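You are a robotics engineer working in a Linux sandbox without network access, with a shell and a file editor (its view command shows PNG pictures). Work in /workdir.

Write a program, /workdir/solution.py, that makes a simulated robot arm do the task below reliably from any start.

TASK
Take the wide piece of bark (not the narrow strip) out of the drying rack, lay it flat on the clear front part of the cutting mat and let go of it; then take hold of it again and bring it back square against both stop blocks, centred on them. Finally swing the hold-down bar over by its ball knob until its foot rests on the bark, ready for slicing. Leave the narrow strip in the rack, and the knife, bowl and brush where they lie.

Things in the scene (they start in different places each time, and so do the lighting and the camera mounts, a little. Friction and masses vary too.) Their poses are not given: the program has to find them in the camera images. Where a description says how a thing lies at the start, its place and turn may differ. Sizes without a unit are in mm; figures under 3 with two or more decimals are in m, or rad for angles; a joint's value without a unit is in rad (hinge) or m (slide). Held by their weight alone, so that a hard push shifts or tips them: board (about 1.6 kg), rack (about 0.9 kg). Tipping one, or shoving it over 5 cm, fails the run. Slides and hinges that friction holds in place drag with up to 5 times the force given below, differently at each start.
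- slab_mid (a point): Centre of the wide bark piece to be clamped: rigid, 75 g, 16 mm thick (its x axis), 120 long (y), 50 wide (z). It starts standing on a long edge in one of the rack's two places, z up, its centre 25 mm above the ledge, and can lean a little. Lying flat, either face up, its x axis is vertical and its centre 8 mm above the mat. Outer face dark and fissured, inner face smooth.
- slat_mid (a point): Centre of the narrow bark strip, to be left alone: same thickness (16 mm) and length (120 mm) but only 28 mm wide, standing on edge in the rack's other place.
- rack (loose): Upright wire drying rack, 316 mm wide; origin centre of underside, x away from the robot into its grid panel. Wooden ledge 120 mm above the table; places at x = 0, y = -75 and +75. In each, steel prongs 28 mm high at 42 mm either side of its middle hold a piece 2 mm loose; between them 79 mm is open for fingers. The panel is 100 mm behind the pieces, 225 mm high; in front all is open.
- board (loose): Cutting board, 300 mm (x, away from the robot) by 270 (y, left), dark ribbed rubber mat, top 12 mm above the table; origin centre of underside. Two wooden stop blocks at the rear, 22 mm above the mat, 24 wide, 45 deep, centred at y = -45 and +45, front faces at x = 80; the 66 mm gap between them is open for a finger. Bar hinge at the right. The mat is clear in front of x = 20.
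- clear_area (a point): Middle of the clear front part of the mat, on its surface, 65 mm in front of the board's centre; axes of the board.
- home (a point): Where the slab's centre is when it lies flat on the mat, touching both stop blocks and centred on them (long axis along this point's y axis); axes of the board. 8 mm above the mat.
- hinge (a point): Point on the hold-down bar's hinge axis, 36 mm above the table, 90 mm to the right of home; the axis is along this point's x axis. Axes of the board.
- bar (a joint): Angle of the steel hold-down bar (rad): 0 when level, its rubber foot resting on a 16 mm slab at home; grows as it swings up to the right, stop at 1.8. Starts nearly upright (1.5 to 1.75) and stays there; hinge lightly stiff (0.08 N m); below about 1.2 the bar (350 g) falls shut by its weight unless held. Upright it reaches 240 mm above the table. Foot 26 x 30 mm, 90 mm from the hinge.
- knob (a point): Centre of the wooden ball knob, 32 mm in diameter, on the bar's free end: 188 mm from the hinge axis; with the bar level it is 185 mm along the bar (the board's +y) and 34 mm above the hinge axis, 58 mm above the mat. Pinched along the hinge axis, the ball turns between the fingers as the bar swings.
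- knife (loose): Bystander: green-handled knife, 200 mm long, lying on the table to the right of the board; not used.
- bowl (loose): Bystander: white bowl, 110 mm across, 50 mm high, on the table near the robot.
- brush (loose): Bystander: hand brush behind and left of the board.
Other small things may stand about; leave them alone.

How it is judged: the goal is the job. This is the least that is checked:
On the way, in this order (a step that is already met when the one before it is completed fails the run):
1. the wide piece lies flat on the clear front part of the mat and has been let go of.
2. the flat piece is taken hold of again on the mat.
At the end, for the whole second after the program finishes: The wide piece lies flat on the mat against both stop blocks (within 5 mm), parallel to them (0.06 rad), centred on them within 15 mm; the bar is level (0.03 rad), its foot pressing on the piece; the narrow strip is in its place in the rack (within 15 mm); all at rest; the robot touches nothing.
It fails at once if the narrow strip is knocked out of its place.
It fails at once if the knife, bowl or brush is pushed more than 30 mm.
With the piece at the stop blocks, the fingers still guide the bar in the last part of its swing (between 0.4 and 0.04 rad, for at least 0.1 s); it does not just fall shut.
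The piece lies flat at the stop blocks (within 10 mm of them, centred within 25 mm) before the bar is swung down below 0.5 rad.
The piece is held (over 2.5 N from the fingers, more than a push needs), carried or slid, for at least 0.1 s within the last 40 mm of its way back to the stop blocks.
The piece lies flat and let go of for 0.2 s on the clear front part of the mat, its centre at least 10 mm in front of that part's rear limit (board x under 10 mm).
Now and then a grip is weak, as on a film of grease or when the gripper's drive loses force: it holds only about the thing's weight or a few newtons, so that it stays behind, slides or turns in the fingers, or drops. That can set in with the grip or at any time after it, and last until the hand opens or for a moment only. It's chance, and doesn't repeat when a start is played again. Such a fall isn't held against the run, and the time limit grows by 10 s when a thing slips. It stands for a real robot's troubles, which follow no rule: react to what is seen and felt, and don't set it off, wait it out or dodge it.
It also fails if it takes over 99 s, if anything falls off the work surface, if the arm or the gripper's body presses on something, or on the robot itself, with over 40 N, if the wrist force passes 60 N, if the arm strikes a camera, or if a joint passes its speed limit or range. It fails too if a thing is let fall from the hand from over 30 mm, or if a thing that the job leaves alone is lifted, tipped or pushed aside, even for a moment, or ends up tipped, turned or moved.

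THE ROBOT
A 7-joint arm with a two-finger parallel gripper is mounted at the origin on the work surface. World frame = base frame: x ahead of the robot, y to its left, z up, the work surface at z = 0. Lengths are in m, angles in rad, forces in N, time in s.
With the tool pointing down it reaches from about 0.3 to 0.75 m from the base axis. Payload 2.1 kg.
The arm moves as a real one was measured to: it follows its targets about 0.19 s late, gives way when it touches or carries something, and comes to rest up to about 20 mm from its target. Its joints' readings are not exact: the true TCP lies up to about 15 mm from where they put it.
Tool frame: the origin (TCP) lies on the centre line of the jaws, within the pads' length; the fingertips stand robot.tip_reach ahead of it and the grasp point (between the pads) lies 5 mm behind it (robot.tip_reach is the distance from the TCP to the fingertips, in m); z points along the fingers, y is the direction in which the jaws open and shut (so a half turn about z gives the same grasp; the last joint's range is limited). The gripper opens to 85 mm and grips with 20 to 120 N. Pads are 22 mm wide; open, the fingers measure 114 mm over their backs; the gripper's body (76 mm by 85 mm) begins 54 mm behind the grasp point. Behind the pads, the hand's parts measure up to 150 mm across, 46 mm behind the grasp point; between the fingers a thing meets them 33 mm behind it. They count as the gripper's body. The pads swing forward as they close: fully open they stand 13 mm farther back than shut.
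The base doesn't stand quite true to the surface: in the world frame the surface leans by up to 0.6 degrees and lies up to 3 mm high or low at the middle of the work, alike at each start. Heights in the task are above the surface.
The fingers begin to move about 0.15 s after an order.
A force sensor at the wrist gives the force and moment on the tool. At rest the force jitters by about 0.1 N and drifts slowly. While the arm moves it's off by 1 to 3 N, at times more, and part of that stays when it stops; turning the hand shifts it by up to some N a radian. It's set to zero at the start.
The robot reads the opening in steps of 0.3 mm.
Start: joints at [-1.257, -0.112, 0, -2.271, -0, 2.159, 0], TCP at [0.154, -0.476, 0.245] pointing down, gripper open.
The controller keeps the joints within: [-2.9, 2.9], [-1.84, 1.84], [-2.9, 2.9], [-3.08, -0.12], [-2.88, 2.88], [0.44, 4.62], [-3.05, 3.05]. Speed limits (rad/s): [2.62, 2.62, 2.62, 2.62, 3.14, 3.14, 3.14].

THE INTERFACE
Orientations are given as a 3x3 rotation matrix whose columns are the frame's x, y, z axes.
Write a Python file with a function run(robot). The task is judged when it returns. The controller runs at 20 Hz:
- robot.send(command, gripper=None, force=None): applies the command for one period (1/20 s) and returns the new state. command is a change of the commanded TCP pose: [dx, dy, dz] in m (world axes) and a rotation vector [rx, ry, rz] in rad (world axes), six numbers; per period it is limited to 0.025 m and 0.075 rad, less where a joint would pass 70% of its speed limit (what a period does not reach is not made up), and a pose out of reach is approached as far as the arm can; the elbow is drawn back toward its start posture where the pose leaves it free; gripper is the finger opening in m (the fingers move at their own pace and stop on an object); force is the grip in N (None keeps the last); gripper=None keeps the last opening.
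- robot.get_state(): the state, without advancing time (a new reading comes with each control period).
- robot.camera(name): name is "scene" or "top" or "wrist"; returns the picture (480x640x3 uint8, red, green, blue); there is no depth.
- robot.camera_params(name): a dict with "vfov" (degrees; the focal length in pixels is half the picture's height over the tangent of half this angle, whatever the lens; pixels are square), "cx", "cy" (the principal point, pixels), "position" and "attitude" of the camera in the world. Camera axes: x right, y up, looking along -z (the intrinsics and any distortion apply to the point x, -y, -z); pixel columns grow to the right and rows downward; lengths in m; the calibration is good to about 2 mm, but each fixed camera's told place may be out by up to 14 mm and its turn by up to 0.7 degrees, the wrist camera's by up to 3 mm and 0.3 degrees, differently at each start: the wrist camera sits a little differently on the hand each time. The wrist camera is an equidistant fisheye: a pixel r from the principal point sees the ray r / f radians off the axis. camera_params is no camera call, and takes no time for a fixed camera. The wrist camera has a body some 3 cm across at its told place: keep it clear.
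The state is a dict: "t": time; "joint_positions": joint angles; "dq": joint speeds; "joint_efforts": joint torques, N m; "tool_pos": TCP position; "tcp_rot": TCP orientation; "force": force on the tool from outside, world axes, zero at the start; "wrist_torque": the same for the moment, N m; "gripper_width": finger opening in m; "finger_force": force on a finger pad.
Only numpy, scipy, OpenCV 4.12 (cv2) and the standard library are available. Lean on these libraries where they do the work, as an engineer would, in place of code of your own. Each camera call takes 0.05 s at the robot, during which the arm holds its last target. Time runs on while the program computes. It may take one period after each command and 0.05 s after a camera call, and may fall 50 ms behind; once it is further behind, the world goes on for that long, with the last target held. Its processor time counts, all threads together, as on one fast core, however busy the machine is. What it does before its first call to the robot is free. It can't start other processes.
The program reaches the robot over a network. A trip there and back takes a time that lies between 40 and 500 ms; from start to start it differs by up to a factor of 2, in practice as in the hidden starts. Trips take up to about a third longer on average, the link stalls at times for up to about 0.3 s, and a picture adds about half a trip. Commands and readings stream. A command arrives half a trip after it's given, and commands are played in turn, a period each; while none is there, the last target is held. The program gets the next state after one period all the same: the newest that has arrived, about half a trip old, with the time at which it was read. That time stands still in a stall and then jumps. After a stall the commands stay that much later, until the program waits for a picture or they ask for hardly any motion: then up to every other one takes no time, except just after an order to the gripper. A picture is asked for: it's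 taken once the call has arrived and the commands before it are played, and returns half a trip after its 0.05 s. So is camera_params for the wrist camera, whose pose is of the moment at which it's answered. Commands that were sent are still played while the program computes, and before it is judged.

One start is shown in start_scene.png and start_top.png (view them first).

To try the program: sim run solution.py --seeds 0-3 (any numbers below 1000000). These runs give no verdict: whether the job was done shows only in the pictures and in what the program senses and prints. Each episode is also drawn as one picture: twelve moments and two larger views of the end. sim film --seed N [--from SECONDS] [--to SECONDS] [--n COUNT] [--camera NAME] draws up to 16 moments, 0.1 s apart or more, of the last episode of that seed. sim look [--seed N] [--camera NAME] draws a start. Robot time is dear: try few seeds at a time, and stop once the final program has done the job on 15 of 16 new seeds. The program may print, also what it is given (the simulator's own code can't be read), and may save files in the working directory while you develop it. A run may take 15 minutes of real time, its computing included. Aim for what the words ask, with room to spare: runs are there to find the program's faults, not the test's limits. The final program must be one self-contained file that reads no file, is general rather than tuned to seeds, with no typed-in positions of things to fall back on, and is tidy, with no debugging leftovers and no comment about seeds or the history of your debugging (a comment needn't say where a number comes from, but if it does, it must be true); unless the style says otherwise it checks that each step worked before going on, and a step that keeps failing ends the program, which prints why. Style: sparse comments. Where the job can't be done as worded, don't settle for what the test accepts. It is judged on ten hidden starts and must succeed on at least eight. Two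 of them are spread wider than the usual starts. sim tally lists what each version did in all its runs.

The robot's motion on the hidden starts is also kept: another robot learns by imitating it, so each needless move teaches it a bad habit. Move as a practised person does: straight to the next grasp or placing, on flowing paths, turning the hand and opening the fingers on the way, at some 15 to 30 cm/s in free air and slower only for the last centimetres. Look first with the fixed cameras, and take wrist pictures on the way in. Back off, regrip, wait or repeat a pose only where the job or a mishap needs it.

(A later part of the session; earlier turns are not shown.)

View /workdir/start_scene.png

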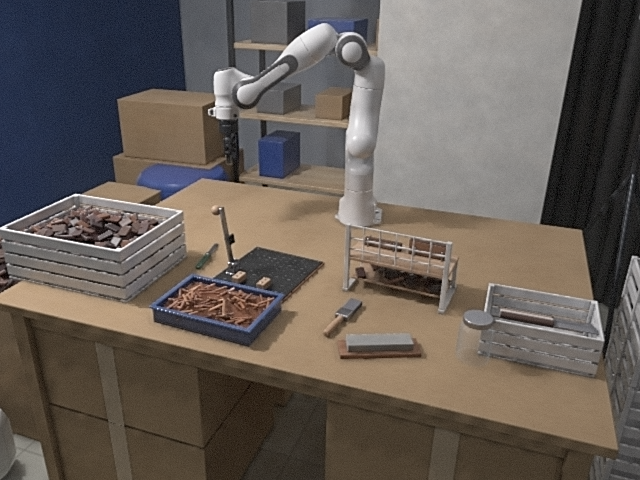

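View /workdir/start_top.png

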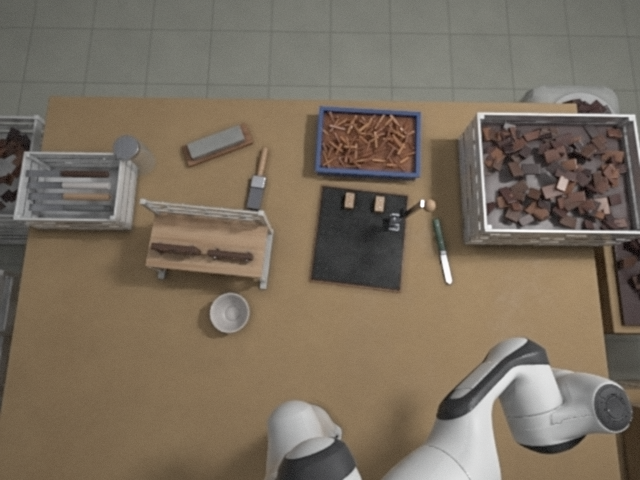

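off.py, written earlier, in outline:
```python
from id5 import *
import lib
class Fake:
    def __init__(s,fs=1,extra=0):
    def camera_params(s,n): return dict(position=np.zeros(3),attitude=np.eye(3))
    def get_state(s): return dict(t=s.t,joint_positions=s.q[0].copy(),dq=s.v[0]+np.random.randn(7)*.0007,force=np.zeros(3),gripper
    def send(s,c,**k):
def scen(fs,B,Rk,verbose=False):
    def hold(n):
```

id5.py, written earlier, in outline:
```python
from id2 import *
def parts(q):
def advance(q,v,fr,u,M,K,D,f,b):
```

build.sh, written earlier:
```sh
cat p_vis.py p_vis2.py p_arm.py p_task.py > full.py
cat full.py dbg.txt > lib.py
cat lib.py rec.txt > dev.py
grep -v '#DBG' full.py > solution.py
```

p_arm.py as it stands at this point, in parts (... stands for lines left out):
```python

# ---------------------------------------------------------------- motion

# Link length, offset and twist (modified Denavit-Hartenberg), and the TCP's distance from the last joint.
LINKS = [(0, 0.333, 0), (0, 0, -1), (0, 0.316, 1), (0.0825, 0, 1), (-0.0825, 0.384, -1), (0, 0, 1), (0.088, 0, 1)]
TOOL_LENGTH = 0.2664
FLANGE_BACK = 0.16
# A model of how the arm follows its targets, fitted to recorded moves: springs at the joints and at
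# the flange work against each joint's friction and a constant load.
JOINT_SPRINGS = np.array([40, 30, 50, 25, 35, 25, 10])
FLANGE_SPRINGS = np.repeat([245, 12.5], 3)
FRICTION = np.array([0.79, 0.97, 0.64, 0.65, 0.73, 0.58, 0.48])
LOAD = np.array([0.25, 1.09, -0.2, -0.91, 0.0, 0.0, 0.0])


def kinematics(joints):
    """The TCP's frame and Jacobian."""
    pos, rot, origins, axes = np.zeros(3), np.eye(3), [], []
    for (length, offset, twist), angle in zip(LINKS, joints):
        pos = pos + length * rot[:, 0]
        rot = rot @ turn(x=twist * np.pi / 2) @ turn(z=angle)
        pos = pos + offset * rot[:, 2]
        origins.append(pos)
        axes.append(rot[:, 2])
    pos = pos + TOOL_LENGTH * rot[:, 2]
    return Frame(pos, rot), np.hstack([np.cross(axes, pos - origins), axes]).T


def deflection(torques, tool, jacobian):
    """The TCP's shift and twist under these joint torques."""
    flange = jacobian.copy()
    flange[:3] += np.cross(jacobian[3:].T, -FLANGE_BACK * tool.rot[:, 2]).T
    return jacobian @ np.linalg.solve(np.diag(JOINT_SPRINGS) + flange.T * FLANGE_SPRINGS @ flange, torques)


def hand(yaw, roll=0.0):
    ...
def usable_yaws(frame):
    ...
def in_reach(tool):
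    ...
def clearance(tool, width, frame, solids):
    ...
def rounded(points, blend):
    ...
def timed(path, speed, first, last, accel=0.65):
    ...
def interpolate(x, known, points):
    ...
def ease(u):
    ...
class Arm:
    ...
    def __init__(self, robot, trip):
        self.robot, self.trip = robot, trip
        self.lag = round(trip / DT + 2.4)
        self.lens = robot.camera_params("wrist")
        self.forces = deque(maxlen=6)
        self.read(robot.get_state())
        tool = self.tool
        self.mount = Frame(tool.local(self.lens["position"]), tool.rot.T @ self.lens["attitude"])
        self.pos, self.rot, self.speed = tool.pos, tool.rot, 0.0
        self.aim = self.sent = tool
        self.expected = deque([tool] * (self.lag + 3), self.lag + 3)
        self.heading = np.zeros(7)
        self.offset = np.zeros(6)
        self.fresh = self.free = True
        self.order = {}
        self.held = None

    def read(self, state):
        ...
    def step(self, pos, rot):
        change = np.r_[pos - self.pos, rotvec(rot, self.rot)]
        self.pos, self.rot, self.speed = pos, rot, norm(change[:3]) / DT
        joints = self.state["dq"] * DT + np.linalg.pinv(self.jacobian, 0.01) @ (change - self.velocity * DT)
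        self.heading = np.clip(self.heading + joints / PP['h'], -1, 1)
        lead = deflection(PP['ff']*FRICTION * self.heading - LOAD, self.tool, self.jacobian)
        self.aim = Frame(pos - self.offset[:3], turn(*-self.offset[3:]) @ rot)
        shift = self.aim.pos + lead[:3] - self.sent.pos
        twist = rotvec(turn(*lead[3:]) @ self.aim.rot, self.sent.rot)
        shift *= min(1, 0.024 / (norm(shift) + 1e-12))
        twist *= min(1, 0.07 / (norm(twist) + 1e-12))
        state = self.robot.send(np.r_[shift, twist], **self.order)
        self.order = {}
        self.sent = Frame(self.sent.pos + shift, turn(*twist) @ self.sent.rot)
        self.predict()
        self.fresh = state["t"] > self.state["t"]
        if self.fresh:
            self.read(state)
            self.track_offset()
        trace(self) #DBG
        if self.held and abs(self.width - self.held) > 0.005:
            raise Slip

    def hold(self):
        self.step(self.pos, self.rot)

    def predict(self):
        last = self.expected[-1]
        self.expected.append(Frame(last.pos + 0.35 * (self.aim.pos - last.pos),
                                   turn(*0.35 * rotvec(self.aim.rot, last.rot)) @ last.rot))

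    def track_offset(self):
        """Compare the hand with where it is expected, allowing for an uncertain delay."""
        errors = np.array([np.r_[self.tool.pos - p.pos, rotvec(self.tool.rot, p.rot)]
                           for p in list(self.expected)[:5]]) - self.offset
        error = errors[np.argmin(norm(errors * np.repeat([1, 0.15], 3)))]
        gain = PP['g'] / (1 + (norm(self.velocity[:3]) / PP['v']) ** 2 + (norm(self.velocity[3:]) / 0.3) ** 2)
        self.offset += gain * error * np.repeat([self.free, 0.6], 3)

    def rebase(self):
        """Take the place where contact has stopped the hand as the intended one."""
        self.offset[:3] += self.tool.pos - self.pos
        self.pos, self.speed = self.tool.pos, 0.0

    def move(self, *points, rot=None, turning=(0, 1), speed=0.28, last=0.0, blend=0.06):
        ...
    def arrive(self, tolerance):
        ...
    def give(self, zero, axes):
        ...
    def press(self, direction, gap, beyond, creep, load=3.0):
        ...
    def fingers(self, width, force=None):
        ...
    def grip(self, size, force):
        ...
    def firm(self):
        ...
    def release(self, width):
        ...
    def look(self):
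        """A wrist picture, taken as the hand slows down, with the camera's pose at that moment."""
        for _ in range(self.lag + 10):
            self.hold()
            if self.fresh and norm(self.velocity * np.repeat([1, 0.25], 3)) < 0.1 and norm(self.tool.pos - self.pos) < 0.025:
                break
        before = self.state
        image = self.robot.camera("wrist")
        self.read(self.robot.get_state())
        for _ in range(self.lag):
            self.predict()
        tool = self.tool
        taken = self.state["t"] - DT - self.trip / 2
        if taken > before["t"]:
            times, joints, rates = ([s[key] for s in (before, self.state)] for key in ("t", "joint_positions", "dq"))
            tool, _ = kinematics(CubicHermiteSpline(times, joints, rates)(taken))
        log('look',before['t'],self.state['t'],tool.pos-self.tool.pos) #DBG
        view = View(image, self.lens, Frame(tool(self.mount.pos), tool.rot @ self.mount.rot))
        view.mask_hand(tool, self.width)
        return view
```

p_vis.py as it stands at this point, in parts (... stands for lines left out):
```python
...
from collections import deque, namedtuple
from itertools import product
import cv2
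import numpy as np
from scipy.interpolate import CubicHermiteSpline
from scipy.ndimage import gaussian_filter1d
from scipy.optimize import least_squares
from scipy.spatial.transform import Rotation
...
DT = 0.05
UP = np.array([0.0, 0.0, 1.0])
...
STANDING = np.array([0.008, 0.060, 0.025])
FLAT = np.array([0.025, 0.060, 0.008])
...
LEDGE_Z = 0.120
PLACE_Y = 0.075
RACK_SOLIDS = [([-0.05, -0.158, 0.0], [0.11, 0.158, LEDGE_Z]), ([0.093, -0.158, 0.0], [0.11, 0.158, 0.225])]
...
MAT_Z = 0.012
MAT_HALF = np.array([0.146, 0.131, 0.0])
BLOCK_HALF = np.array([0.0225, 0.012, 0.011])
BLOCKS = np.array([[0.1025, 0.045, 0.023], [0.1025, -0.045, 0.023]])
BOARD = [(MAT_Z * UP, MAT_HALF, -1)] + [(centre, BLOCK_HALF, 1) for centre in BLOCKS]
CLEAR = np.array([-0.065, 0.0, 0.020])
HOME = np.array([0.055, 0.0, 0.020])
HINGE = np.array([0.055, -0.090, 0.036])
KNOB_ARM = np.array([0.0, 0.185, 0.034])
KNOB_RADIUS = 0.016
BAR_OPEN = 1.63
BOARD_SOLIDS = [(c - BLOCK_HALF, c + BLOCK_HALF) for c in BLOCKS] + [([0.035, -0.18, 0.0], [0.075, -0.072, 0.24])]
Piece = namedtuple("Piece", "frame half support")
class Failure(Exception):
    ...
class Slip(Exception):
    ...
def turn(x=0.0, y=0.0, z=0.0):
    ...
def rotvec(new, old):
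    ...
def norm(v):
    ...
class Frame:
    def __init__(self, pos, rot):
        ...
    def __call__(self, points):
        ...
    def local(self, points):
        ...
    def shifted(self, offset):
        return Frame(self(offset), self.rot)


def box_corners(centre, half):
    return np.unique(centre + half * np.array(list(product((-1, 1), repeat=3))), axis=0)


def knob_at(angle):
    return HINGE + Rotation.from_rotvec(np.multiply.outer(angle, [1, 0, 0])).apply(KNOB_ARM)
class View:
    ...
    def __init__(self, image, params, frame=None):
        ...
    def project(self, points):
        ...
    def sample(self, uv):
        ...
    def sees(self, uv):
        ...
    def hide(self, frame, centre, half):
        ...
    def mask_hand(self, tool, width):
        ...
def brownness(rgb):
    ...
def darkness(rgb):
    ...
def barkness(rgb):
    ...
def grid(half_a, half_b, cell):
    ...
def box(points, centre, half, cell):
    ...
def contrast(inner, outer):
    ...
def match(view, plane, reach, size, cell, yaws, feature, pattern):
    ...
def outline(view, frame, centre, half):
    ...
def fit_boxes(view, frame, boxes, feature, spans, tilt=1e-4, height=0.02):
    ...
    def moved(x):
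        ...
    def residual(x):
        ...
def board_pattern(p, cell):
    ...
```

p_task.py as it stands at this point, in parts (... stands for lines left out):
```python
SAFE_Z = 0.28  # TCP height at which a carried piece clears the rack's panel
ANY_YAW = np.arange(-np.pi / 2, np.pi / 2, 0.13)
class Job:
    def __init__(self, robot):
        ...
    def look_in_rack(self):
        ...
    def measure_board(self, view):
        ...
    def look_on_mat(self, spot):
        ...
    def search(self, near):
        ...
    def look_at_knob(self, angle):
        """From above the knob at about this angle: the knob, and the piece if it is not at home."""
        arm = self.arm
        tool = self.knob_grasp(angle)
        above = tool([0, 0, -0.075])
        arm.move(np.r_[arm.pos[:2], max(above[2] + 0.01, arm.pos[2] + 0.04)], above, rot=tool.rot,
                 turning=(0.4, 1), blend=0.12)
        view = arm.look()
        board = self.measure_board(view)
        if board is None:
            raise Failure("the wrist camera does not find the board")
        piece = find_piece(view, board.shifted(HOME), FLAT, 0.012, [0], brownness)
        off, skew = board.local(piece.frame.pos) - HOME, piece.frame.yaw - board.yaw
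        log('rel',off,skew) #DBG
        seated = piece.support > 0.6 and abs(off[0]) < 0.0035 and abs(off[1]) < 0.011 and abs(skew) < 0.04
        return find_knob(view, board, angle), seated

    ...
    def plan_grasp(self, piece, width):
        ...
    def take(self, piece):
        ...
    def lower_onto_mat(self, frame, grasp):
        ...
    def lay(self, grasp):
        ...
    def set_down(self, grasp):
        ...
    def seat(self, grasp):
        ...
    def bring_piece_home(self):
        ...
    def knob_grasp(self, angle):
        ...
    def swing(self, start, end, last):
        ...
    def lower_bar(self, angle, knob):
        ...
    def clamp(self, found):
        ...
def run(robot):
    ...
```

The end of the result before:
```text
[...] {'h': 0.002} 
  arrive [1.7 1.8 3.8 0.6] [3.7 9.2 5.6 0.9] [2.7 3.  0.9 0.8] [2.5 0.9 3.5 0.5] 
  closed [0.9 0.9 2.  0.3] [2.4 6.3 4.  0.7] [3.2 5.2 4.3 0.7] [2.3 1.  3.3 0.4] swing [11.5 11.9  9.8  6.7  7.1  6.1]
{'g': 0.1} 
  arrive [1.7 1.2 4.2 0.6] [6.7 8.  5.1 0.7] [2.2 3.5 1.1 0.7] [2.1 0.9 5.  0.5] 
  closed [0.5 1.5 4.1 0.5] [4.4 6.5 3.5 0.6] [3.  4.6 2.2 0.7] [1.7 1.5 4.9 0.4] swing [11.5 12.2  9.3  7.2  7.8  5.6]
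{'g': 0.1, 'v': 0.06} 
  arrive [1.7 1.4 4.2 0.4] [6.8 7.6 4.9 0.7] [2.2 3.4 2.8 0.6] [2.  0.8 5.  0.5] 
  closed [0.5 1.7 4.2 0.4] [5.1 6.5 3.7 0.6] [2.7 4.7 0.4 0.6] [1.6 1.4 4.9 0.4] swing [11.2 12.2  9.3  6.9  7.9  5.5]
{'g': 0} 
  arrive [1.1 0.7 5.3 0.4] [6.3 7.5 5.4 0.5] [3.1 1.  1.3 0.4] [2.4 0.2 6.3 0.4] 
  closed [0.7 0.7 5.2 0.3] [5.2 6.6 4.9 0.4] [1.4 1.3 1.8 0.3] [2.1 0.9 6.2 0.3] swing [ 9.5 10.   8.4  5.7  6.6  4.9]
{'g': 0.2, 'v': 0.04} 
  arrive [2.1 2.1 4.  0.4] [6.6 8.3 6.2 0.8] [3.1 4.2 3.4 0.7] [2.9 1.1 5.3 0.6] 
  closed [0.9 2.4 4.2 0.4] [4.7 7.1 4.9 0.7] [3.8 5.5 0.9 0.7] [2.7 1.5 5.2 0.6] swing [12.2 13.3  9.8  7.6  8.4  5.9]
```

```bash
cd /workdir; cat > off2.py <<'E'
from off import *
np.set_printoptions(precision=1)
lib.PP.update(eval(sys.argv[1]))
def tr(a):
    r=a.robot
    if any(x<r.t<y for x,y in eval(sys.argv[2])) and round(r.t*20)%2==0: print('%.2f'%r.t,a.pos*1e3,(a.tool.pos-a.pos)*1e3,'lead',(r.T.pos-a.pos)*1e3,'h',a.heading,'fr',-r.fr[0]/h/X[6:13],r.v[0]*100)
lib.trace=tr
scen(1,Frame([.505,-.26,0],turn(z=-.14)),Frame([.49,.27,0],turn(z=.4)))
E
python3 off2.py "{'g':0}" "[(4.3,5.6),(11.5,14),(19,22.5)]"
```

```text
4.40 [496.9 267.7 218.4] [  0.7 -10.8  39.7] lead [ 4.   1.  -0.1] h [ 1.  1. -1. -1. -1.  1.  1.] fr [ 1.   1.  -1.  -1.  -0.8  1.   1. ] [ 21.8   1.7 -20.7  -1.8  -0.    6.    0.4]
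4.50 [497.2 270.9 203. ] [  0.4 -12.5  50.6] lead [ 4.   1.  -0.1] h [ 1.  1. -1. -1. -1.  1.  1.] fr [ 1.  1. -1. -1. -1.  1.  1.] [ 22.7   7.8 -18.6 -10.4  -5.   20.4   6.9]
4.60 [497.3 272.8 187.4] [ -0.2 -11.5  55.6] lead [ 3.9  1.  -0.1] h [ 1.  1. -1. -1. -1.  1.  1.] fr [ 1.  1. -1. -1. -1.  1.  1.] [ 24.4  17.8 -16.8 -14.5 -11.4  31.   14.2]
4.70 [497.4 273.1 172.6] [-0.9 -7.8 55.3] lead [ 3.9  1.  -0.1] h [ 1.  1. -1. -1. -1.  1.  1.] fr [ 1.  1. -1. -1. -1.  1.  1.] [ 24.8  25.4 -16.6 -13.9 -13.8  35.2  16.6]
4.80 [497.4 273.1 163.4] [-1.5 -4.  47.7] lead [ 3.9  1.1 -0.2] h [ 1.  1. -1. -1. -1.  1.  1.] fr [ 1.  1. -1. -1. -1.  1.  1.] [ 23.5  28.5 -17.5 -12.  -14.   36.   15.1]
4.90 [497.4 273.1 160. ] [-1.5 -1.3 34. ] lead [ 3.8  1.1 -0.2] h [ 1.  1. -1. -1. -1.  1.  1.] fr [ 1.  1. -1. -1. -1.  1.  1.] [ 21.   28.2 -18.6 -11.2 -13.   36.   11.7]
5.00 [497.4 273.1 160. ] [-1.3 -0.3 17.7] lead [2.3 1.8 1.1] h [ 1.   0.7 -1.  -1.  -0.1  1.   0.4] fr [ 1.  1. -1. -1. -1.  1.  1.] [ 18.   25.3 -19.  -10.  -10.   32.    7.1]
5.10 [497.4 273.1 160. ] [-1.2 -0.4  4.7] lead [0.8 2.5 2.6] h [ 1.   0.4 -1.  -1.   0.9  1.  -0.3] fr [ 1.  1. -1. -1. -1.  1.  1.] [ 15.2  18.3 -17.3  -5.1  -4.   20.1   1.8]
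5.20 [497.4 273.1 160. ] [-0.8 -0.6 -2.7] lead [0.5 1.6 3.7] h [ 1.   0.1 -1.  -1.   1.   1.  -1. ] fr [ 1.   1.  -1.  -1.  -0.4  1.   0.5] [ 12.1   8.5 -13.3  -0.8  -0.    8.6   0. ]
5.30 [497.4 273.1 160. ] [-0.3 -0.7 -4.4] lead [0.2 1.2 4.6] h [ 1.  -0.1 -1.  -1.   1.   1.  -1. ] fr [ 1.  -0.3 -1.  -0.3  0.8  1.  -0.2] [ 8.6 -0.  -8.6 -0.   0.   1.9  0. ]
5.40 [497.4 273.1 160. ] [-0.4 -0.1 -4.6] lead [-0.1  1.   5.2] h [ 1.  -0.3 -1.  -1.   1.   1.  -1. ] fr [ 1.  -0.7 -1.  -0.2  1.   1.  -1. ] [ 8.4 -0.  -7.7 -0.   3.9  0.9 -0.2]
5.50 [497.4 273.1 160. ] [-0.6  0.4 -4.9] lead [-0.4  0.7  5.9] h [ 1.  -0.5 -1.  -1.   1.   1.  -1. ] fr [ 1.  -1.  -1.  -0.1  1.   1.  -1. ] [ 10.2  -0.1 -10.4  -0.    4.1   0.5  -4.3]
5.60 [497.3 273.1 161.8] [-0.5  0.4 -6.8] lead [-2.6 -1.2  8.9] h [ 1.  -1.  -1.  -0.8  1.   0.1 -1. ] fr [ 1.  -1.  -1.  -0.2  1.   1.  -1. ] [ 11.3  -1.2 -11.9  -0.    3.6   0.   -3.4]
11.50 [ 440.6 -250.9   95. ] [-0.3  0.8  1. ] lead [-0.2  0.1  8.3] h [-1.  -1.   1.  -1.   0.6  1.  -0.7] fr [-0.7 -1.   1.  -1.   0.3  1.  -0.5] [-0.  -1.1  1.3 -2.2  0.   3.6  0. ]
11.60 [ 441.3 -249.5   92.1] [-0.7 -0.4  3.9] lead [ 2.9 -0.1  1.7] h [-0.7  0.6  1.  -1.   0.7  1.  -0. ] fr [-0.8 -0.7  1.  -1.  -0.   1.  -0.4] [-0.  -0.   0.2 -0.4  0.   1.5 -0. ]
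11.70 [ 443.3 -245.5   83.5] [-2.6 -4.5 12.4] lead [ 5.8  3.4 -0. ] h [ 0.6  1.   1.  -1.   1.   1.   1. ] fr [-0.9 -0.7  1.  -1.  -0.2  1.  -0.4] [ 0.   0.   0.  -0.  -0.   0.5  0. ]
11.80 [ 446.1 -240.    69.7] [ -5.2 -10.   26.3] lead [ 6.3  4.3 -0. ] h [ 1.  1.  1. -1.  1.  1.  1.] fr [-0.8  0.5  1.  -1.  -0.2  1.   0.1] [-0.  -0.   0.7 -0.9  0.   1.9 -0. ]
11.90 [ 447.5 -237.1   54.1] [ -6.2 -12.   40.9] lead [ 6.3  4.3 -0. ] h [ 1.  1.  1. -1.  1.  1.  1.] fr [-0.2  1.   1.  -1.  -0.1  1.   1. ] [ 0.   4.6  3.4 -1.8  0.   8.3  5.4]
12.00 [ 447.7 -236.8   39. ] [-4.4 -9.  51.2] lead [ 5.   2.1 -0. ] h [ 0.1  1.   1.  -1.   1.   1.   0.5] fr [ 0.8  1.   1.  -1.  -0.3  1.   1. ] [-0.  14.7 10.9 -4.1 -0.  21.2 14.3]
12.10 [ 447.7 -236.8   29.3] [-1.8 -3.2 50.7] lead [ 3.6 -0.3  0. ] h [-1.   1.   1.  -1.   1.   1.   0.4] fr [ 1.   1.   1.  -1.  -0.2  1.   1. ] [ 2.6 26.6 10.2 -5.2 -0.  32.8 13.4]
12.20 [ 447.7 -236.8   26. ] [-0.4  2.  39.4] lead [ 3.5 -0.4  0. ] h [-1.   1.   1.  -1.   0.8  1.   0.5] fr [ 1.  1.  1. -1.  0.  1.  1.] [ 2.3 36.1  6.  -3.2  0.  38.2  5.4]
12.30 [ 447.7 -236.8   26. ] [-1.   3.6 22.8] lead [ 3.4 -0.5  0. ] h [-1.   1.   1.  -1.   0.6  1.   0.7] fr [-0.3  1.   0.4 -0.5  0.3  1.   0.4] [-0.2 39.1 -0.  -0.   0.  35.8  0. ]
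12.40 [ 447.7 -236.8   26. ] [-3.1  4.1  7.9] lead [ 3.4 -0.4 -0. ] h [-1.   1.   1.  -1.   0.5  1.   0.7] fr [-0.7  1.  -0.1  0.3  0.3  1.   0.5] [ 0.  30.3  0.   0.  -0.  24.9  0. ]
12.50 [ 447.7 -236.8   26. ] [-5.1  4.8 -1.8] lead [ 3.4 -0.3 -0. ] h [-1.   1.   1.  -1.   0.5  1.   0.7] fr [-0.6  1.  -0.2  0.9  0.2  1.   0.6] [-0.  15.8 -0.  -0.   0.  11.9 -0. ]
12.60 [ 447.7 -236.8   26. ] [-5.9  5.1 -5.3] lead [ 3.4 -0.3 -0.1] h [-1.   1.   1.  -1.   0.5  1.   0.7] fr [-0.5  1.  -0.2  1.   0.1  1.   0.7] [ 0.   2.8  0.   0.2 -0.   2.2 -0. ]
12.70 [ 447.7 -236.8   26. ] [-5.4  4.9 -5.1] lead [ 3.4 -0.3 -0.1] h [-1.   1.   1.  -1.   0.5  1.   0.7] fr [-0.6  0.2 -0.1  1.   0.1  0.9  0.7] [ 0.   0.   0.   1.7 -0.   0.  -0. ]
12.80 [ 447.7 -236.8   26. ] [-4.5  4.4 -4.6] lead [ 3.4 -0.3 -0.1] h [-1.   1.   1.  -1.   0.5  1.   0.7] fr [-0.6  0.2 -0.1  1.   0.1  0.9  0.7] [ 0.   0.   0.   1.4 -0.   0.   0. ]
12.90 [ 448.7 -237.    27. ] [-5.1  4.4 -5.3] lead [ 4.2 -0.1  1.7] h [-0.9  0.8  1.  -0.2  0.5  0.   0.9] fr [-0.6  0.2 -0.   1.   0.1  0.9  0.7] [ 0.   0.   0.   0.4 -0.   0.  -0. ]
13.00 [ 452.2 -237.9   28.9] [-8.6  5.3 -7.1] lead [ 6.8 -0.7  1.9] h [-0.5  1.   1.   1.   0.3 -1.   1. ] fr [-0.6  0.2 -0.   1.   0.1  0.9  0.7] [ 0.  0.  0. -0. -0.  0.  0.]
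13.10 [ 462.4 -241.5   29.7] [-18.5   8.7  -7.8] lead [7.3 0.3 1.9] h [ 0.1  1.   1.   1.   0.2 -1.   1. ] fr [-0.6  0.2  0.   1.   0.1  0.8  0.7] [ 0.   0.  -0.   0.3  0.  -0.   0. ]
13.20 [ 477.3 -246.8   30. ] [-32.3  13.5  -7.2] lead [7.9 1.6 1.9] h [ 0.9  1.   1.   1.  -0.  -1.   1. ] fr [-0.2  0.3  0.1  1.  -0.  -1.   1. ] [ 0.   0.   0.   7.9 -0.  -9.1  0. ]
13.30 [ 492.9 -252.3   30. ] [-44.1  17.3  -4.1] lead [7.9 1.6 1.9] h [ 1.   1.   1.   1.  -0.2 -1.   1. ] fr [ 0.4  1.   0.6  1.  -0.3 -1.   1. ] [  0.    0.8   0.   18.   -0.  -16.4   0.9]
13.40 [ 508.6 -257.4   30. ] [-52.5  19.    0.2] lead [7.7 1.3 2. ] h [ 1.   1.   1.   1.  -0.4 -1.   1. ] fr [ 1.   1.   1.   1.  -0.7 -1.   1. ] [  0.2   8.1   0.5  31.2  -0.  -21.2   2.1]
13.50 [ 524.5 -261.9   30. ] [-56.9  19.2   4. ] lead [7.4 1.  2.1] h [ 1.   1.   1.   1.  -0.7 -1.   1. ] fr [ 1.   1.   1.   1.  -0.9 -1.   1. ] [  3.4  19.2   0.7  45.8   0.  -24.7   4.5]
13.60 [ 540.5 -265.    30. ] [-58.4  18.2   6.3] lead [7.2 0.6 2.2] h [ 1.   1.   1.   1.  -0.9 -1.   1. ] fr [ 1.  1.  1.  1. -1. -1.  1.] [  4.7  28.4   0.8  54.9  -0.7 -25.7   5.6]
13.70 [ 552.6 -266.7   30. ] [-54.9  15.5   6.9] lead [7.  0.4 2.2] h [ 1.  1.  1.  1. -1. -1.  1.] fr [ 1.  1.  1.  1. -1. -1.  1.] [  4.9  33.9   0.4  59.5  -2.4 -26.    6.4]
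13.80 [ 557.8 -267.4   30. ] [-44.5  11.7   6.4] lead [6.9 0.4 2.3] h [ 1.  1.  1.  1. -1. -1.  1.] fr [ 1.  1.  1.  1. -1. -1.  1.] [  5.   36.3   0.2  61.8  -3.  -26.6   6.9]
13.90 [ 559.5 -267.7   30. ] [-30.5   7.9   5.6] lead [6.7 0.3 2.3] h [ 1.  1.  1.  1. -1. -1.  1.] fr [ 1.  1.  1.  1. -1. -1.  1.] [  6.   36.1   0.2  61.3  -3.1 -25.9   8.1]
19.00 [ 551.6 -328.   217.7] [ -4.3 -59.8   3.4] lead [-0.6  3.8 12.3] h [ 1. -1.  1. -1. -1.  1.  1.] fr [ 1. -1.  1. -1. -1.  1.  1.] [ 17.6 -23.4   8.3 -25.9  -4.7   1.3  26.2]
19.10 [ 553.9 -311.3  214.5] [ -2.4 -57.9   9.7] lead [-0.7  3.8 12.3] h [ 1. -1.  1. -1. -1.  1.  1.] fr [ 1. -1.  1. -1. -1.  1.  1.] [ 20.  -24.9   9.1 -31.1  -4.4   5.9  29. ]
19.20 [ 556.1 -295.1  209.8] [ -0.9 -55.   15.8] lead [-0.8  3.8 12.3] h [ 1. -1.  1. -1. -1.  1.  1.] fr [ 1. -1.  1. -1. -1.  1.  1.] [ 19.2 -23.5   9.  -33.7  -4.1  10.1  28.5]
19.30 [ 558.3 -279.4  203.7] [ -0.5 -52.5  21.3] lead [-0.9  3.8 12.4] h [ 1. -1.  1. -1. -1.  1.  1.] fr [ 1. -1.  1. -1. -1.  1.  1.] [ 17.5 -20.6   8.6 -34.6  -3.7  13.8  27.1]
19.40 [ 560.4 -264.3  196.1] [ -0.8 -50.6  26.2] lead [-1.   3.8 12.4] h [ 1. -1.  1. -1. -1.  1.  1.] fr [ 1. -1.  1. -1. -1.  1.  1.] [ 16.4 -17.1   8.3 -34.4  -3.3  17.   26. ]
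19.50 [ 562.3 -250.   187.2] [ -1.3 -48.6  30.7] lead [-1.1  3.8 12.4] h [ 1. -1.  1. -1. -1.  1.  1.] fr [ 1. -1.  1. -1. -1.  1.  1.] [ 16.1 -13.5   8.1 -33.5  -3.   19.7  25.7]
19.60 [ 564.2 -236.6  177. ] [ -1.6 -46.1  35. ] lead [-1.1  3.7 12.5] h [ 1. -1.  1. -1. -1.  1.  1.] fr [ 1. -1.  1. -1. -1.  1.  1.] [ 16.3 -10.    7.8 -32.3  -2.9  22.1  25.6]
19.70 [ 565.9 -224.1  165.6] [ -1.8 -42.9  39.1] lead [-0.7  3.5 11.9] h [ 1.  -0.8  1.  -1.  -1.   1.   1. ] fr [ 1. -1.  1. -1. -1.  1.  1.] [ 16.3  -6.4   7.4 -30.8  -2.8  24.3  25.2]
19.80 [ 567.4 -212.8  153.2] [ -1.9 -39.3  43. ] lead [1.9 2.4 8.1] h [ 1.   0.3  1.  -1.  -1.   1.   1. ] fr [ 1. -1.  1. -1. -1.  1.  1.] [ 16.   -2.7   6.8 -29.1  -2.8  26.4  24.4]
19.90 [ 568.8 -202.6  139.8] [ -2.1 -35.3  46.6] lead [3.6 1.8 5.5] h [ 1.  1.  1. -1. -1.  1.  1.] fr [ 1.  -0.4  1.  -1.  -1.   1.   1. ] [ 15.5  -0.    5.9 -28.1  -2.8  28.2  23.2]
20.00 [ 570.  -193.8  125.5] [ -2.8 -31.   50.9] lead [3.6 1.9 5.5] h [ 1.  1.  1. -1. -1.  1.  1.] fr [ 1.  1.  1. -1. -1.  1.  1.] [ 14.8   0.    4.8 -28.4  -2.9  29.2  21.7]
20.10 [ 571.  -186.2  110.5] [ -3.5 -26.8  55.2] lead [3.5 2.1 5.5] h [ 1.  1.  1. -1. -1.  1.  1.] fr [ 1.  1.  1. -1. -1.  1.  1.] [ 14.    7.8   3.5 -22.5  -3.   31.   19.8]
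20.20 [ 571.9 -180.1   94.8] [ -3.3 -22.8  57.7] lead [3.5 2.2 5.5] h [ 1.  1.  1. -1. -1.  1.  1.] fr [ 1.  1.  1. -1. -1.  1.  1.] [ 13.1  15.2   2.4 -18.5  -3.   33.4  18. ]
20.30 [ 572.4 -175.9   80.6] [ -2.9 -17.9  56.9] lead [3.5 2.2 5.5] h [ 1.   1.   0.9 -1.  -1.   1.   1. ] fr [ 1.  1.  1. -1. -1.  1.  1.] [ 12.3  19.4   1.4 -15.9  -3.   34.6  16.2]
20.40 [ 572.6 -174.3   73.4] [ -2.5 -11.7  48.6] lead [3.2 1.7 5.4] h [ 1.   1.   0.5 -1.  -1.   1.   1. ] fr [ 1.  1.  1. -1. -1.  1.  1.] [ 11.2  22.    0.4 -13.4  -3.   34.9  14.2]
20.50 [ 572.7 -173.6   70. ] [-2.2 -5.7 36.2] lead [3.  1.2 5.4] h [ 1.   1.   0.1 -1.  -0.9  1.   1. ] fr [ 1.   1.   0.8 -1.  -1.   1.   1. ] [  9.4  24.1   0.  -10.7  -2.8  34.4  11.9]
20.60 [ 572.7 -173.6   70. ] [-2.1 -0.6 20.9] lead [2.9 1.  5.4] h [ 1.   1.  -0.3 -1.  -0.8  1.   0.9] fr [ 1.   1.   0.6 -1.  -1.   1.   1. ] [ 6.4 24.1  0.  -6.5 -2.2 29.   8.3]
20.70 [ 572.7 -173.6   70. ] [-2.2  2.3  9. ] lead [2.8 0.9 5.4] h [ 1.   1.  -0.4 -1.  -0.7  1.   0.8] fr [ 1.   1.   0.2 -1.  -1.   1.   1. ] [ 2.3 17.8 -0.  -1.  -0.9 16.8  3.3]
```

```bash
cd /workdir; cat > id6.py <<'E'
from id5 import *
# compact inertia: diag + flange mass, matched to the fitted link model
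X=np.load('model.npy');A=[];b=[];nn=[]
for n in (0,1,2):
    t,Q,DQ,*_=load(n)
    for q in Q[::10]:
        M,Jt,Jr,J=parts(q); Jp=np.linalg.pinv(J)
        P=lambda m:(J@np.linalg.solve(Kq+X[0]*Jt+X[1]*Jr,m)@Jp*np.array([1,1,1,.2,.2,.2])[:,None]*[1,1,1,2,2,2]).ravel()
        A.append(np.array([P(np.diag(e)) for e in np.eye(7)]+[P(Jt)]).T);b.append(P(M*X[5]))
    for i in range(8,len(t)):
        nv=np.linalg.svd(kinematics(Q[i])[1])[2][-1]; nv*=np.sign(nv[0]); nn.append((nv@DQ[i],-nv[2]*Q[i,2],-nv[2]*Q[i-5,2]))
A=np.vstack(A);b=np.concatenate(b);x=np.linalg.lstsq(A,b,rcond=None)[0];print(x,b.std(),(b-A@x).std())
nn=np.array(nn)
for k in (1,2): c=nn[:,0]@nn[:,k]/(nn[:,k]@nn[:,k]);print(c,nn[:,0].std(),(nn[:,0]-c*nn[:,k]).std())
E
python3 id6.py
```

```text
[0.324 0.67  0.054 0.107 0.069 0.072 0.052 2.59 ] 0.0032880177299615147 0.00026668499313761685
0.6918838683197213 0.12233489905345671 0.044941769594951504
0.668484743612172 0.12233489905345671 0.05298700363889001
```

```bash
cd /workdir; python3 - <<'E'
s=open('p_arm.py').read()
a=s.index("# A model of how"); b=s.index("def kinematics")
s=s[:a]+'''# How the arm follows its targets, fitted to recorded moves. Stiffness, damping and inertia each have
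# a part at the joints, and a linear and an angular part at the flange.
STIFFNESS = ([40, 30, 50, 25, 35, 25, 10], 245, 12.5)
DAMPING = ([4, 6, 5, 5, 3, 2, 1], 15, 1.9)
INERTIA = ([0.32, 0.67, 0.05, 0.11, 0.07, 0.07, 0.05], 2.6, 0)
FRICTION = np.array([0.79, 0.97, 0.64, 0.65, 0.73, 0.58, 0.48])
LOAD = np.array([0.25, 1.09, -0.2, -0.91, 0.0, 0.0, 0.0])
ELBOW_RETURN = 0.7


'''+s[b:]
a=s.index("def deflection"); b=s.index("def hand(")
s=s[:a]+s[b:]
s=s.replace('''        self.aim = self.sent = tool
        self.expected = deque([tool] * (self.lag + 3), self.lag + 3)
        self.heading = np.zeros(7)
        self.offset = np.zeros(6)
''','''        self.smooth = self.sent = tool
        self.expected = deque([tool] * (self.lag + 3), self.lag + 3)
        self.heading, self.rates = np.zeros(7), np.zeros(7)
        self.offset = np.zeros(6)
''')
a=s.index("    def step("); b=s.index("        shift *= min(")
s=s[:a]+'''    def lead(self, velocity):
        """How far the target must run ahead of the hand for it to move at this velocity."""
        jacobian, inverse = self.jacobian, np.linalg.pinv(self.jacobian, 0.01)
        elbow = -ELBOW_RETURN * self.state["joint_positions"][2] * np.eye(7)[2]
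        rates = elbow + inverse @ (velocity - jacobian @ elbow)
        accelerations, self.rates = (rates - self.rates) / DT, rates
        self.heading = np.clip(self.heading + rates * DT / PP['h'], -1, 1)
        flange = jacobian.copy()
        flange[:3] += np.cross(jacobian[3:].T, -FLANGE_BACK * self.tool.rot[:, 2]).T
        stiffness, damping, inertia = (np.diag(joints) + flange.T * np.repeat(parts, 3) @ flange
                                       for joints, *parts in (STIFFNESS, DAMPING, INERTIA))
        torques = PP['m']*inertia @ accelerations + PP['d']*damping @ rates + PP['ff']*FRICTION * self.heading - LOAD
        return jacobian @ np.linalg.solve(stiffness, torques)

    def step(self, pos, rot):
        self.pos, self.rot, self.speed = pos, rot, norm(pos - self.pos) / DT
        change = PP['a'] * self.smooth.way_to(Frame(pos, rot))
        self.smooth = self.smooth.moved(change)
        self.expected.append(self.smooth.moved(-self.offset))
        command = self.sent.way_to(self.expected[-1].moved(self.lead(change / DT)))
        shift, twist = command[:3], command[3:]
'''+s[b:]
s=s.replace('''np.r_[shift, twist], **''','''command, **''').replace('''        self.sent = Frame(self.sent.pos + shift, turn(*twist) @ self.sent.rot)
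        self.predict()
''','''        self.sent = self.sent.moved(command)
''')
a=s.index("    def predict("); b=s.index("    def track_offset")
s=s[:a]+s[b:]
s=s.replace('''        errors = np.array([np.r_[self.tool.pos - p.pos, rotvec(self.tool.rot, p.rot)]
                           for p in list(self.expected)[:5]]) - self.offset
''','''        errors = np.array([past.way_to(self.tool) for past in list(self.expected)[:5]]) - self.offset
''')
s=s.replace('''        self.offset[:3] += self.tool.pos - self.pos
        self.pos, self.speed = self.tool.pos, 0.0''','''        self.offset[:3] += self.tool.pos - self.smooth.pos
        self.smooth = Frame(self.tool.pos, self.smooth.rot)
        self.pos, self.speed = self.tool.pos, 0.0''')
s=s.replace('''        for _ in range(self.lag):
            self.predict()
''','''        self.expected.extend([self.expected[-1]] * self.lag)
''')
s=s.replace("PP=dict(","PP=dict(a=.45,m=1,d=1,")
open('p_arm.py','w').write(s)
s=open('p_vis.py').read()
s=s.replace('''        return Frame(self(offset), self.rot)
''','''        return Frame(self(offset), self.rot)

    def moved(self, way):
        """This frame after a shift and a rotation vector, both in world axes."""
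        return Frame(self.pos + way[:3], turn(*way[3:]) @ self.rot)

    def way_to(self, other):
        return np.r_[other.pos - self.pos, rotvec(other.rot, self.rot)]
''')
open('p_vis.py','w').write(s)
E
sh build.sh; sed -i 's/hold(7);E/hold(8);E/' off.py;  OMP_NUM_THREADS=1 python3 off.py "[{},{'g':0},{'g':.1},{'m':0},{'m':.6},{'ff':.85},{'h':.002},{'h':.001},{'a':.35},{'g':.1,'v':.06},{'g':.1,'h':.002,'ff':.9}]"
```

```text
{} 
  arrive [2.4 2.1 0.6 0.3] [1.1 3.1 2.4 0.8] [4.6 4.5 1.6 0.8] [2.3 2.  1.1 0.6] 
  closed [0.7 3.  1.6 0.3] [0.9 2.9 2.  0.7] [1.9 5.2 1.6 0.6] [1.4 2.  1.  0.6] swing [3.3 3.8 3.4 2.  1.8 1.5]
{'g': 0} 
  arrive [1.1 1.2 1.3 0.4] [4.8 2.4 1.6 0.7] [0.7 1.  1.4 0.2] [0.8 0.3 1.3 0.3] 
  closed [0.9 0.2 2.3 0.2] [4.8 2.4 1.6 0.7] [0.4 1.  1.4 0.2] [0.9 0.3 1.3 0.3] swing [4.5 5.5 3.3 1.4 2.  1.2]
{'g': 0.1} 
  arrive [1.7 0.9 1.2 0.3] [4.  2.6 1.9 0.7] [3.5 4.7 0.9 0.7] [1.2 1.3 0.7 0.5] 
  closed [0.8 2.2 2.2 0.2] [3.1 1.4 1.8 0.6] [2.9 4.8 0.9 0.7] [0.7 1.3 0.7 0.5] swing [4.2 5.7 3.1 1.7 2.4 1.3]
{'m': 0} 
  arrive [5.1 6.  4.7 0.5] [ 3.4  4.1 14.7  1.3] [4.3 4.3 2.4 0.8] [6.6 3.9 2.4 0.7] 
  closed [3.  4.7 3.8 0.4] [ 3.9  7.2 11.1  1. ] [3.3 4.2 2.2 0.6] [4.7 4.3 2.2 0.7] swing [ 9.9  9.3 11.5  5.4  5.   5.9]
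{'m': 0.6} 
  arrive [3.7 3.4 1.6 0.3] [1.6 4.9 7.8 0.9] [4.4 6.3 1.  0.8] [4.6 2.4 0.6 0.7] 
  closed [1.8 3.9 3.  0.3] [1.1 4.2 6.9 0.8] [2.9 6.3 1.  0.6] [3.3 3.  0.6 0.7] swing [6.5 6.4 4.3 3.3 3.4 2.2]
{'ff': 0.85} 
  arrive [1.8 1.2 0.6 0.3] [1.4 4.1 4.3 0.7] [2.5 5.2 1.9 0.5] [1.6 1.6 1.7 0.4] 
  closed [0.6 2.2 1.3 0.4] [0.8 3.7 4.3 0.7] [1.7 5.4 2.  0.4] [1.  1.5 1.8 0.4] swing [3.4 3.  3.5 2.1 1.4 2.4]
{'h': 0.002} 
  arrive [2.1 1.4 0.3 0.4] [1.1 3.1 2.  0.9] [2.3 4.3 1.6 0.7] [1.3 2.  1.4 0.2] 
  closed [0.8 2.4 1.8 0.3] [1.3 3.1 1.8 0.8] [1.3 4.6 1.6 0.5] [1.3 2.  1.2 0.2] swing [3.3 3.3 2.3 2.1 1.8 1.3]
{'h': 0.001} 
  arrive [1.5 1.1 0.6 0.3] [1.5 3.1 2.  0.9] [2.4 5.4 1.7 0.7] [1.  1.9 1.2 0.2] 
  closed [0.6 1.8 1.5 0.3] [1.7 3.1 1.8 1. ] [2.3 5.4 1.7 0.6] [1.  2.  1.  0.2] swing [3.3 3.6 2.4 2.1 1.9 1.2]
{'a': 0.35} 
  arrive [2.  1.6 1.4 0.2] [1.4 3.1 3.2 0.7] [3.1 4.  1.5 0.8] [2.  1.7 2.  0.4] 
  closed [0.4 2.6 0.4 0.3] [1.1 2.8 2.1 0.6] [1.6 5.  1.2 0.6] [1.2 1.7 2.  0.5] swing [2.5 3.8 4.1 1.6 1.7 2.4]
{'g': 0.1, 'v': 0.06} 
  arrive [1.6 1.  0.7 0.3] [4.2 3.  1.9 0.7] [3.3 4.5 0.6 0.8] [1.1 1.3 0.8 0.7] 
  closed [0.9 2.  1.7 0.2] [3.7 2.  1.8 0.7] [3.2 4.5 0.6 0.7] [1.  1.3 0.8 0.7] swing [4.6 5.9 3.1 1.8 2.5 1.3]
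{'g': 0.1, 'h': 0.002, 'ff': 0.9} 
  arrive [1.3 1.2 0.5 0.2] [1.8 3.7 2.6 0.5] [3.1 4.1 1.1 0.4] [1.5 1.6 1.2 0.5] 
  closed [0.3 1.2 1.4 0.2] [1.7 1.8 2.3 0.5] [2.1 4.4 1.1 0.4] [0.9 1.2 1.2 0.4] swing [3.2 3.  2.5 1.7 1.4 1.4]
```

```bash
cd /workdir; python3 - <<'E'
import re
s=open('p_arm.py').read()
s=re.sub(r"PP=dict.*\n","",s)
s=s.replace("PP['h']","0.002").replace("PP['m']*","").replace("PP['d']*","").replace("PP['ff']*","0.9 * ").replace("PP['a']","0.4").replace("PP['g']","0.13").replace("PP['v']","0.12")
open('p_arm.py','w').write(s)
s=open('p_task.py').read()
s=s.replace('''        arm.move(np.r_[arm.pos[:2], max(above[2] + 0.01, arm.pos[2] + 0.04)], above, rot=tool.rot,
                 turning=(0.4, 1), blend=0.12)
''','''        rise = [np.r_[arm.pos[:2], max(above[2] + 0.01, arm.pos[2] + 0.04)]]
        arm.move(*rise * int(norm((tool.pos - arm.pos)[:2]) > 0.03), above, rot=tool.rot, turning=(0.4, 1), blend=0.12)
''')
open('p_task.py','w').write(s)
E
sh build.sh; sim run dev.py --seeds 0-3 | grep -v ' look '
```

```text
seed 0: ran (27.19 s, 0.29 s of it while the program computed)
  peaks (forces smoothed over 0.04 s; joint_speed as a share of its limit): {'wrist_N': 11.03, 'joint_speed': 0.41}
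  printed:
    0.00 side 0.41 0.222
    0.00 board [ 0.5059 -0.2543  0.    ] -0.1506 rack [0.46  0.335 0.   ] 0.4 -0.075 trip 0.1278
    4.27 piece 0.008 darkness 0.145 [0.4896 0.2673 0.144 ] 0.4093 0.92 0.2018
    6.27 grip 0.0153 39.0873 [ 0.2382 -0.6904 -0.4395] [ 0.0005  0.0014 -0.0016]
    10.62 touch [-0.0008  0.0001 -0.0018] [ 1.1855 -1.2209  0.7326] [ 1.5991 -1.043  -1.8329]
    12.56 board [ 0.5029 -0.2647  0.0047] [-0.0186  0.0019 -0.1382] 0.91
    12.56 piece 0.025 brownness 0.0247 [ 0.4464 -0.2341  0.0215] -0.1268 0.9722 0.0742
    12.56 rel [-0.0601  0.0222  0.0172] [-0.0601  0.0223  0.0169]
    14.38 grip 0.0491 32.0905 [ 0.6109 -0.3993  1.1489] [-0.0004 -0.001   0.0016]
    16.09 stops True [0.053  0.001  0.0272] [ 0.3146 -0.2523 -0.5295] [ 0.7384 -0.3218 -0.6589] -0.001
    18.58 board [ 0.4952 -0.2745  0.0002] [-0.0358  0.0045 -0.1478] 0.9771
    18.58 piece 0.025 brownness 0.0201 [ 0.5501 -0.2778  0.0177] -0.1576 0.8537 0.0609
    18.58 rel [-0.0002  0.0042 -0.0022] -0.0098
    18.58 knob 1.81 -0.0023 [ 0.5243 -0.4399  0.2137] 0.5284 0.2259
    20.64 grip 0.0301 29.3427 [-1.159   2.3428  4.6923] [-0.0017  0.0002 -0.0002]
    23.61 shut True [-0.001   0.0014 -0.0025] [ 0.597  -0.6651  3.1437] [ 2.402  -0.457  -0.7211] [-0.001  -0.0021  0.0051 -0.0053  0.0051  0.0014]
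    25.35 board [ 0.5035 -0.2685  0.0127] [-0.0996  0.002  -0.1433] 0.9701
    25.35 piece 0.025 brownness 0.0329 [ 0.5573 -0.2744  0.0272] -0.1379 0.6 0.0155
    25.35 rel [-0.0008  0.0004 -0.0057] 0.0052
    25.35 knob 0.052 -0.0023 [ 0.5696 -0.1766  0.0829] 0.7315 0.3965
    Stopped: the bar is down, but the piece is no longer square at the stops
    saved data/r004.pkl
seed 1: ran (40.05 s, 0.38 s of it while the program computed)
  peaks (forces smoothed over 0.04 s; joint_speed as a share of its limit): {'wrist_N': 20.33, 'joint_speed': 0.37}
  printed:
    0.00 side 0.2073 0.3085
    0.00 board [ 0.4795 -0.1476 -0.    ] 0.0762 rack [0.455 0.31  0.   ] -0.45 0.075 trip 0.0722
    4.35 piece 0.008 darkness 0.145 [0.4921 0.3276 0.128 ] -0.4556 0.6098 0.1384
    5.59 piece 0.008 darkness 0.145 [0.4407 0.2268 0.1204] -0.4866 0.6951 0.1588
    8.19 grip 0.0282 40.1614 [-1.8985 -3.3045  8.6291] [ 0.0022 -0.0019 -0.0009]
    The piece slipped; looking for it.
    9.85 piece 0.025 barkness 0.014 [ 0.3625  0.3018 -0.1002] -0.1208 0.5488 0.1595
    9.85 piece 0.008 barkness 0.031 [0.6295 0.4952 0.0766] -1.4815 0.3049 0.1226
    9.85 piece 0.025 barkness 0.128 [0.5284 0.35   0.0978] -0.4901 0.6585 0.1339
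    9.85 piece 0.008 barkness 0.145 [0.5115 0.353  0.1426] -0.4767 0.5366 0.1252
    10.31 piece 0.025 barkness 0.014 [ 0.3679  0.3089 -0.0798] 0.0199 0.439 0.1577
    10.31 piece 0.008 barkness 0.031 [ 0.6549  0.5189 -0.0008] 1.5851 0.3171 0.1351
    10.31 piece 0.025 barkness 0.128 [0.5354 0.3465 0.0826] -0.465 0.6707 0.1346
    10.31 piece 0.008 barkness 0.145 [0.5077 0.355  0.1415] -0.4506 0.6463 0.123
    13.21 grip 0.0153 40.0388 [-0.7578  0.0293  0.6558] [ 0.0012 -0.001   0.0001]
    17.60 touch [ 0.0008  0.     -0.0017] [1.6588 0.029  1.6401] [ 1.136  -0.4087 -1.9928]
    19.56 board [ 0.4972 -0.1741  0.0041] [-0.0124  0.0007  0.0843] 0.8866
    19.56 piece 0.025 brownness 0.0241 [ 0.4164 -0.1421  0.0207] 0.0566 0.9028 0.0587
    19.56 rel [-0.0778  0.0385  0.017 ] [-0.0778  0.0386  0.0166]
    21.23 grip 0.0491 31.9147 [0.1303 0.3159 0.425 ] [-0.0013 -0.0002  0.0024]
    22.18 stops True [0.0062 0.0048 0.0296] [-15.7097   1.9993  25.3112] [-0.8719 -0.1326 -0.607 ] 0.0041
    24.62 board [ 0.4916 -0.1861 -0.0006] [-0.0376 -0.0034  0.0756] 0.9943
    24.62 piece 0.025 brownness 0.0195 [ 0.5203 -0.1755  0.0151] 0.055 0.9512 0.0215
    24.62 rel [-0.0256  0.0077 -0.004 ] -0.0207
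    24.62 knob 1.538 -0.0015 [ 0.5528 -0.2912  0.2258] 0.4937 0.2468
    The piece is not square at the stops; taking hold again.
    26.80 board [ 0.4967 -0.1773  0.0023] [-0.0196 -0.0042  0.0828] 1.0
    26.80 piece 0.025 brownness 0.0223 [ 0.5249 -0.168   0.0219] 0.07 0.9028 0.0604
    26.80 rel [0.029  0.0066 0.0196] [0.0289 0.0068 0.0195]
    28.46 grip 0.0491 32.3094 [ 0.6403 -0.427   1.1241] [-0.0001  0.0006  0.0018]
    30.47 stops True [0.057 0.001 0.031] [-4.0947 -0.5906  0.2145] [-3.5893 -0.6252  0.0977] -0.0011
    32.87 board [ 0.4919 -0.186  -0.0006] [-0.0369 -0.0018  0.0765] 0.9543
    32.87 piece 0.025 brownness 0.0194 [ 0.544  -0.1784  0.0148] 0.0493 0.7805 0.0373
    32.87 rel [-0.0024  0.003  -0.0045] -0.0272
    32.87 knob 1.542 -0.0015 [ 0.5536 -0.292   0.2256] 0.5221 0.2501
    34.60 grip 0.0301 29.3507 [-2.2984  0.4529  4.2953] [-0.0007  0.0025  0.001 ]
    37.29 shut True [ 0.0032  0.0049 -0.0045] [-1.1182 -0.0435  4.2507] [0.3653 0.0595 0.5089] [ 0.004  -0.      0.0047 -0.0038 -0.0039  0.0025]
    38.45 board [ 0.4993 -0.1785  0.0111] [-0.0979 -0.011   0.0758] 0.9836
    38.45 piece 0.025 brownness 0.0314 [ 0.5501 -0.1609  0.0249] 0.0885 0.463 0.0064
    38.45 rel [-0.0028  0.0124 -0.0053] 0.0122
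    38.45 knob 0.048 -0.0023 [ 0.5437 -0.0744  0.0808] 0.7187 0.2696
    Stopped: the bar is down, but the piece is no longer square at the stops
    saved data/r006.pkl
seed 2: ran (32.07 s, 0.34 s of it while the program computed)
  peaks (forces smoothed over 0.04 s; joint_speed as a share of its limit): {'wrist_N': 9.57, 'joint_speed': 0.5}
  printed:
    0.00 side 0.4814 0.2467
    0.00 board [ 0.5927 -0.1904  0.    ] -0.1282 rack [0.445 0.165 0.   ] -0.05 -0.075 trip 0.1167
    3.65 piece 0.008 darkness 0.145 [0.4415 0.0809 0.1395] -0.0235 0.82 0.1838
    5.89 grip 0.0153 39.4579 [0.6577 0.0825 1.6753] [ 0.0007 -0.     -0.    ]
    The piece slipped; looking for it.
    8.13 piece 0.025 barkness 0.014 [ 0.4339  0.0708 -0.1814] -0.0268 0.622 0.1474
    8.13 piece 0.008 barkness 0.031 [0.4425 0.0771 0.1541] -0.0405 0.6829 0.146
    8.13 piece 0.025 barkness 0.128 [ 0.4372 -0.06   -0.0085] -0.073 0.4756 0.114
    8.13 piece 0.008 barkness 0.145 [0.4432 0.0782 0.1406] -0.0369 0.8902 0.1787
    10.53 grip 0.0153 39.1353 [-3.1464 -0.5671  6.426 ] [ 0.0007  0.0001 -0.0013]
    13.95 touch [-0.0031  0.0005 -0.0028] [-1.1087  0.0125  2.5907] [-0.1766 -0.6828 -1.6814]
    15.91 board [ 0.5849 -0.2019  0.0048] [-0.0216 -0.0076 -0.1211] 0.92
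    15.91 piece 0.025 brownness 0.0242 [ 0.5345 -0.1692  0.021 ] -0.1259 0.9861 0.0678
    15.91 rel [-0.0539  0.026   0.0173] [-0.0539  0.0262  0.016 ]
    18.23 grip 0.0494 32.3193 [-0.9882  0.4524  1.4   ] [-0.0004  0.0002  0.0002]
    20.49 stops True [ 0.0524 -0.0023  0.026 ] [-3.2119 -0.4199 -0.4301] [-2.5075 -0.6542 -0.524 ] -0.0014
    23.20 board [ 0.5803 -0.2113 -0.0019] [-0.0365 -0.0045 -0.1305] 0.9887
    23.20 piece 0.025 brownness 0.0185 [ 0.6318 -0.2171  0.0149] -0.1466 0.9024 0.0539
    23.20 rel [-0.0031  0.0004 -0.0036] -0.0163
    23.20 knob 1.662 -0.0023 [ 0.6139 -0.3497  0.2206] 0.3924 0.2971
    25.27 grip 0.0304 29.3561 [-3.2289  1.1751  5.1097] [ 0.0004  0.0002 -0.0004]
    28.76 shut True [-0.0019  0.0012 -0.0072] [-2.599   0.103   3.0205] [-0.7485  0.428   0.5834] [-0.0009 -0.0002  0.0062 -0.0032  0.0077  0.0032]
    30.28 board [ 0.5858 -0.2047  0.0081] [-0.0517 -0.0202 -0.1238] 0.942
    30.28 piece 0.025 brownness 0.0293 [ 0.6383 -0.2009  0.0177] -0.0802 0.5926 0.0186
    30.28 rel [-0.0031  0.0098 -0.011 ] 0.043
    30.28 knob 0.012 -0.0015 [ 0.6494 -0.1137  0.0767] 0.8381 0.367
    Stopped: the bar is down, but the piece is no longer square at the stops
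    saved data/r005.pkl
seed 3: ran (9.19 s, 0.2 s of it while the program computed)
  peaks (forces smoothed over 0.04 s; joint_speed as a share of its limit): {'wrist_N': 1.18, 'joint_speed': 0.27}
  printed:
    0.00 side 0.4351 0.2587
    0.00 board [ 0.4838 -0.1557 -0.    ] 0.0194 rack [0.59  0.265 0.   ] -0.05 -0.075 trip 0.0889
    4.01 piece 0.008 darkness 0.145 [0.5528 0.2161 0.1763] -0.0359 0.6709 0.1919
    6.15 grip 0.0 0.0 [-0.1409  0.0795  0.0933] [ 0.0006  0.0009 -0.0009]
    The piece slipped; looking for it.
    7.50 piece 0.025 barkness 0.014 [0.5371 0.2552 0.0629] -0.031 0.6154 0.1694
    7.50 piece 0.008 barkness 0.031 [0.6168 0.3274 0.0419] -0.034 0.878 0.1621
    7.50 piece 0.025 barkness 0.128 [0.5999 0.1904 0.1296] 0.0022 0.6301 0.1966
    7.50 piece 0.008 barkness 0.145 [0.605  0.3304 0.0949] -0.0363 0.6829 0.1798
    Stopped: the piece lies where the hand does not fit
    saved data/r003.pkl
seed 0 drawn, picture: /workdir/pics/film_47_0.png
seed 1 drawn, picture: /workdir/pics/film_47_1.png
seed 2 drawn, picture: /workdir/pics/film_47_2.png
seed 3 drawn, picture: /workdir/pics/film_47_3.png
4 run
```

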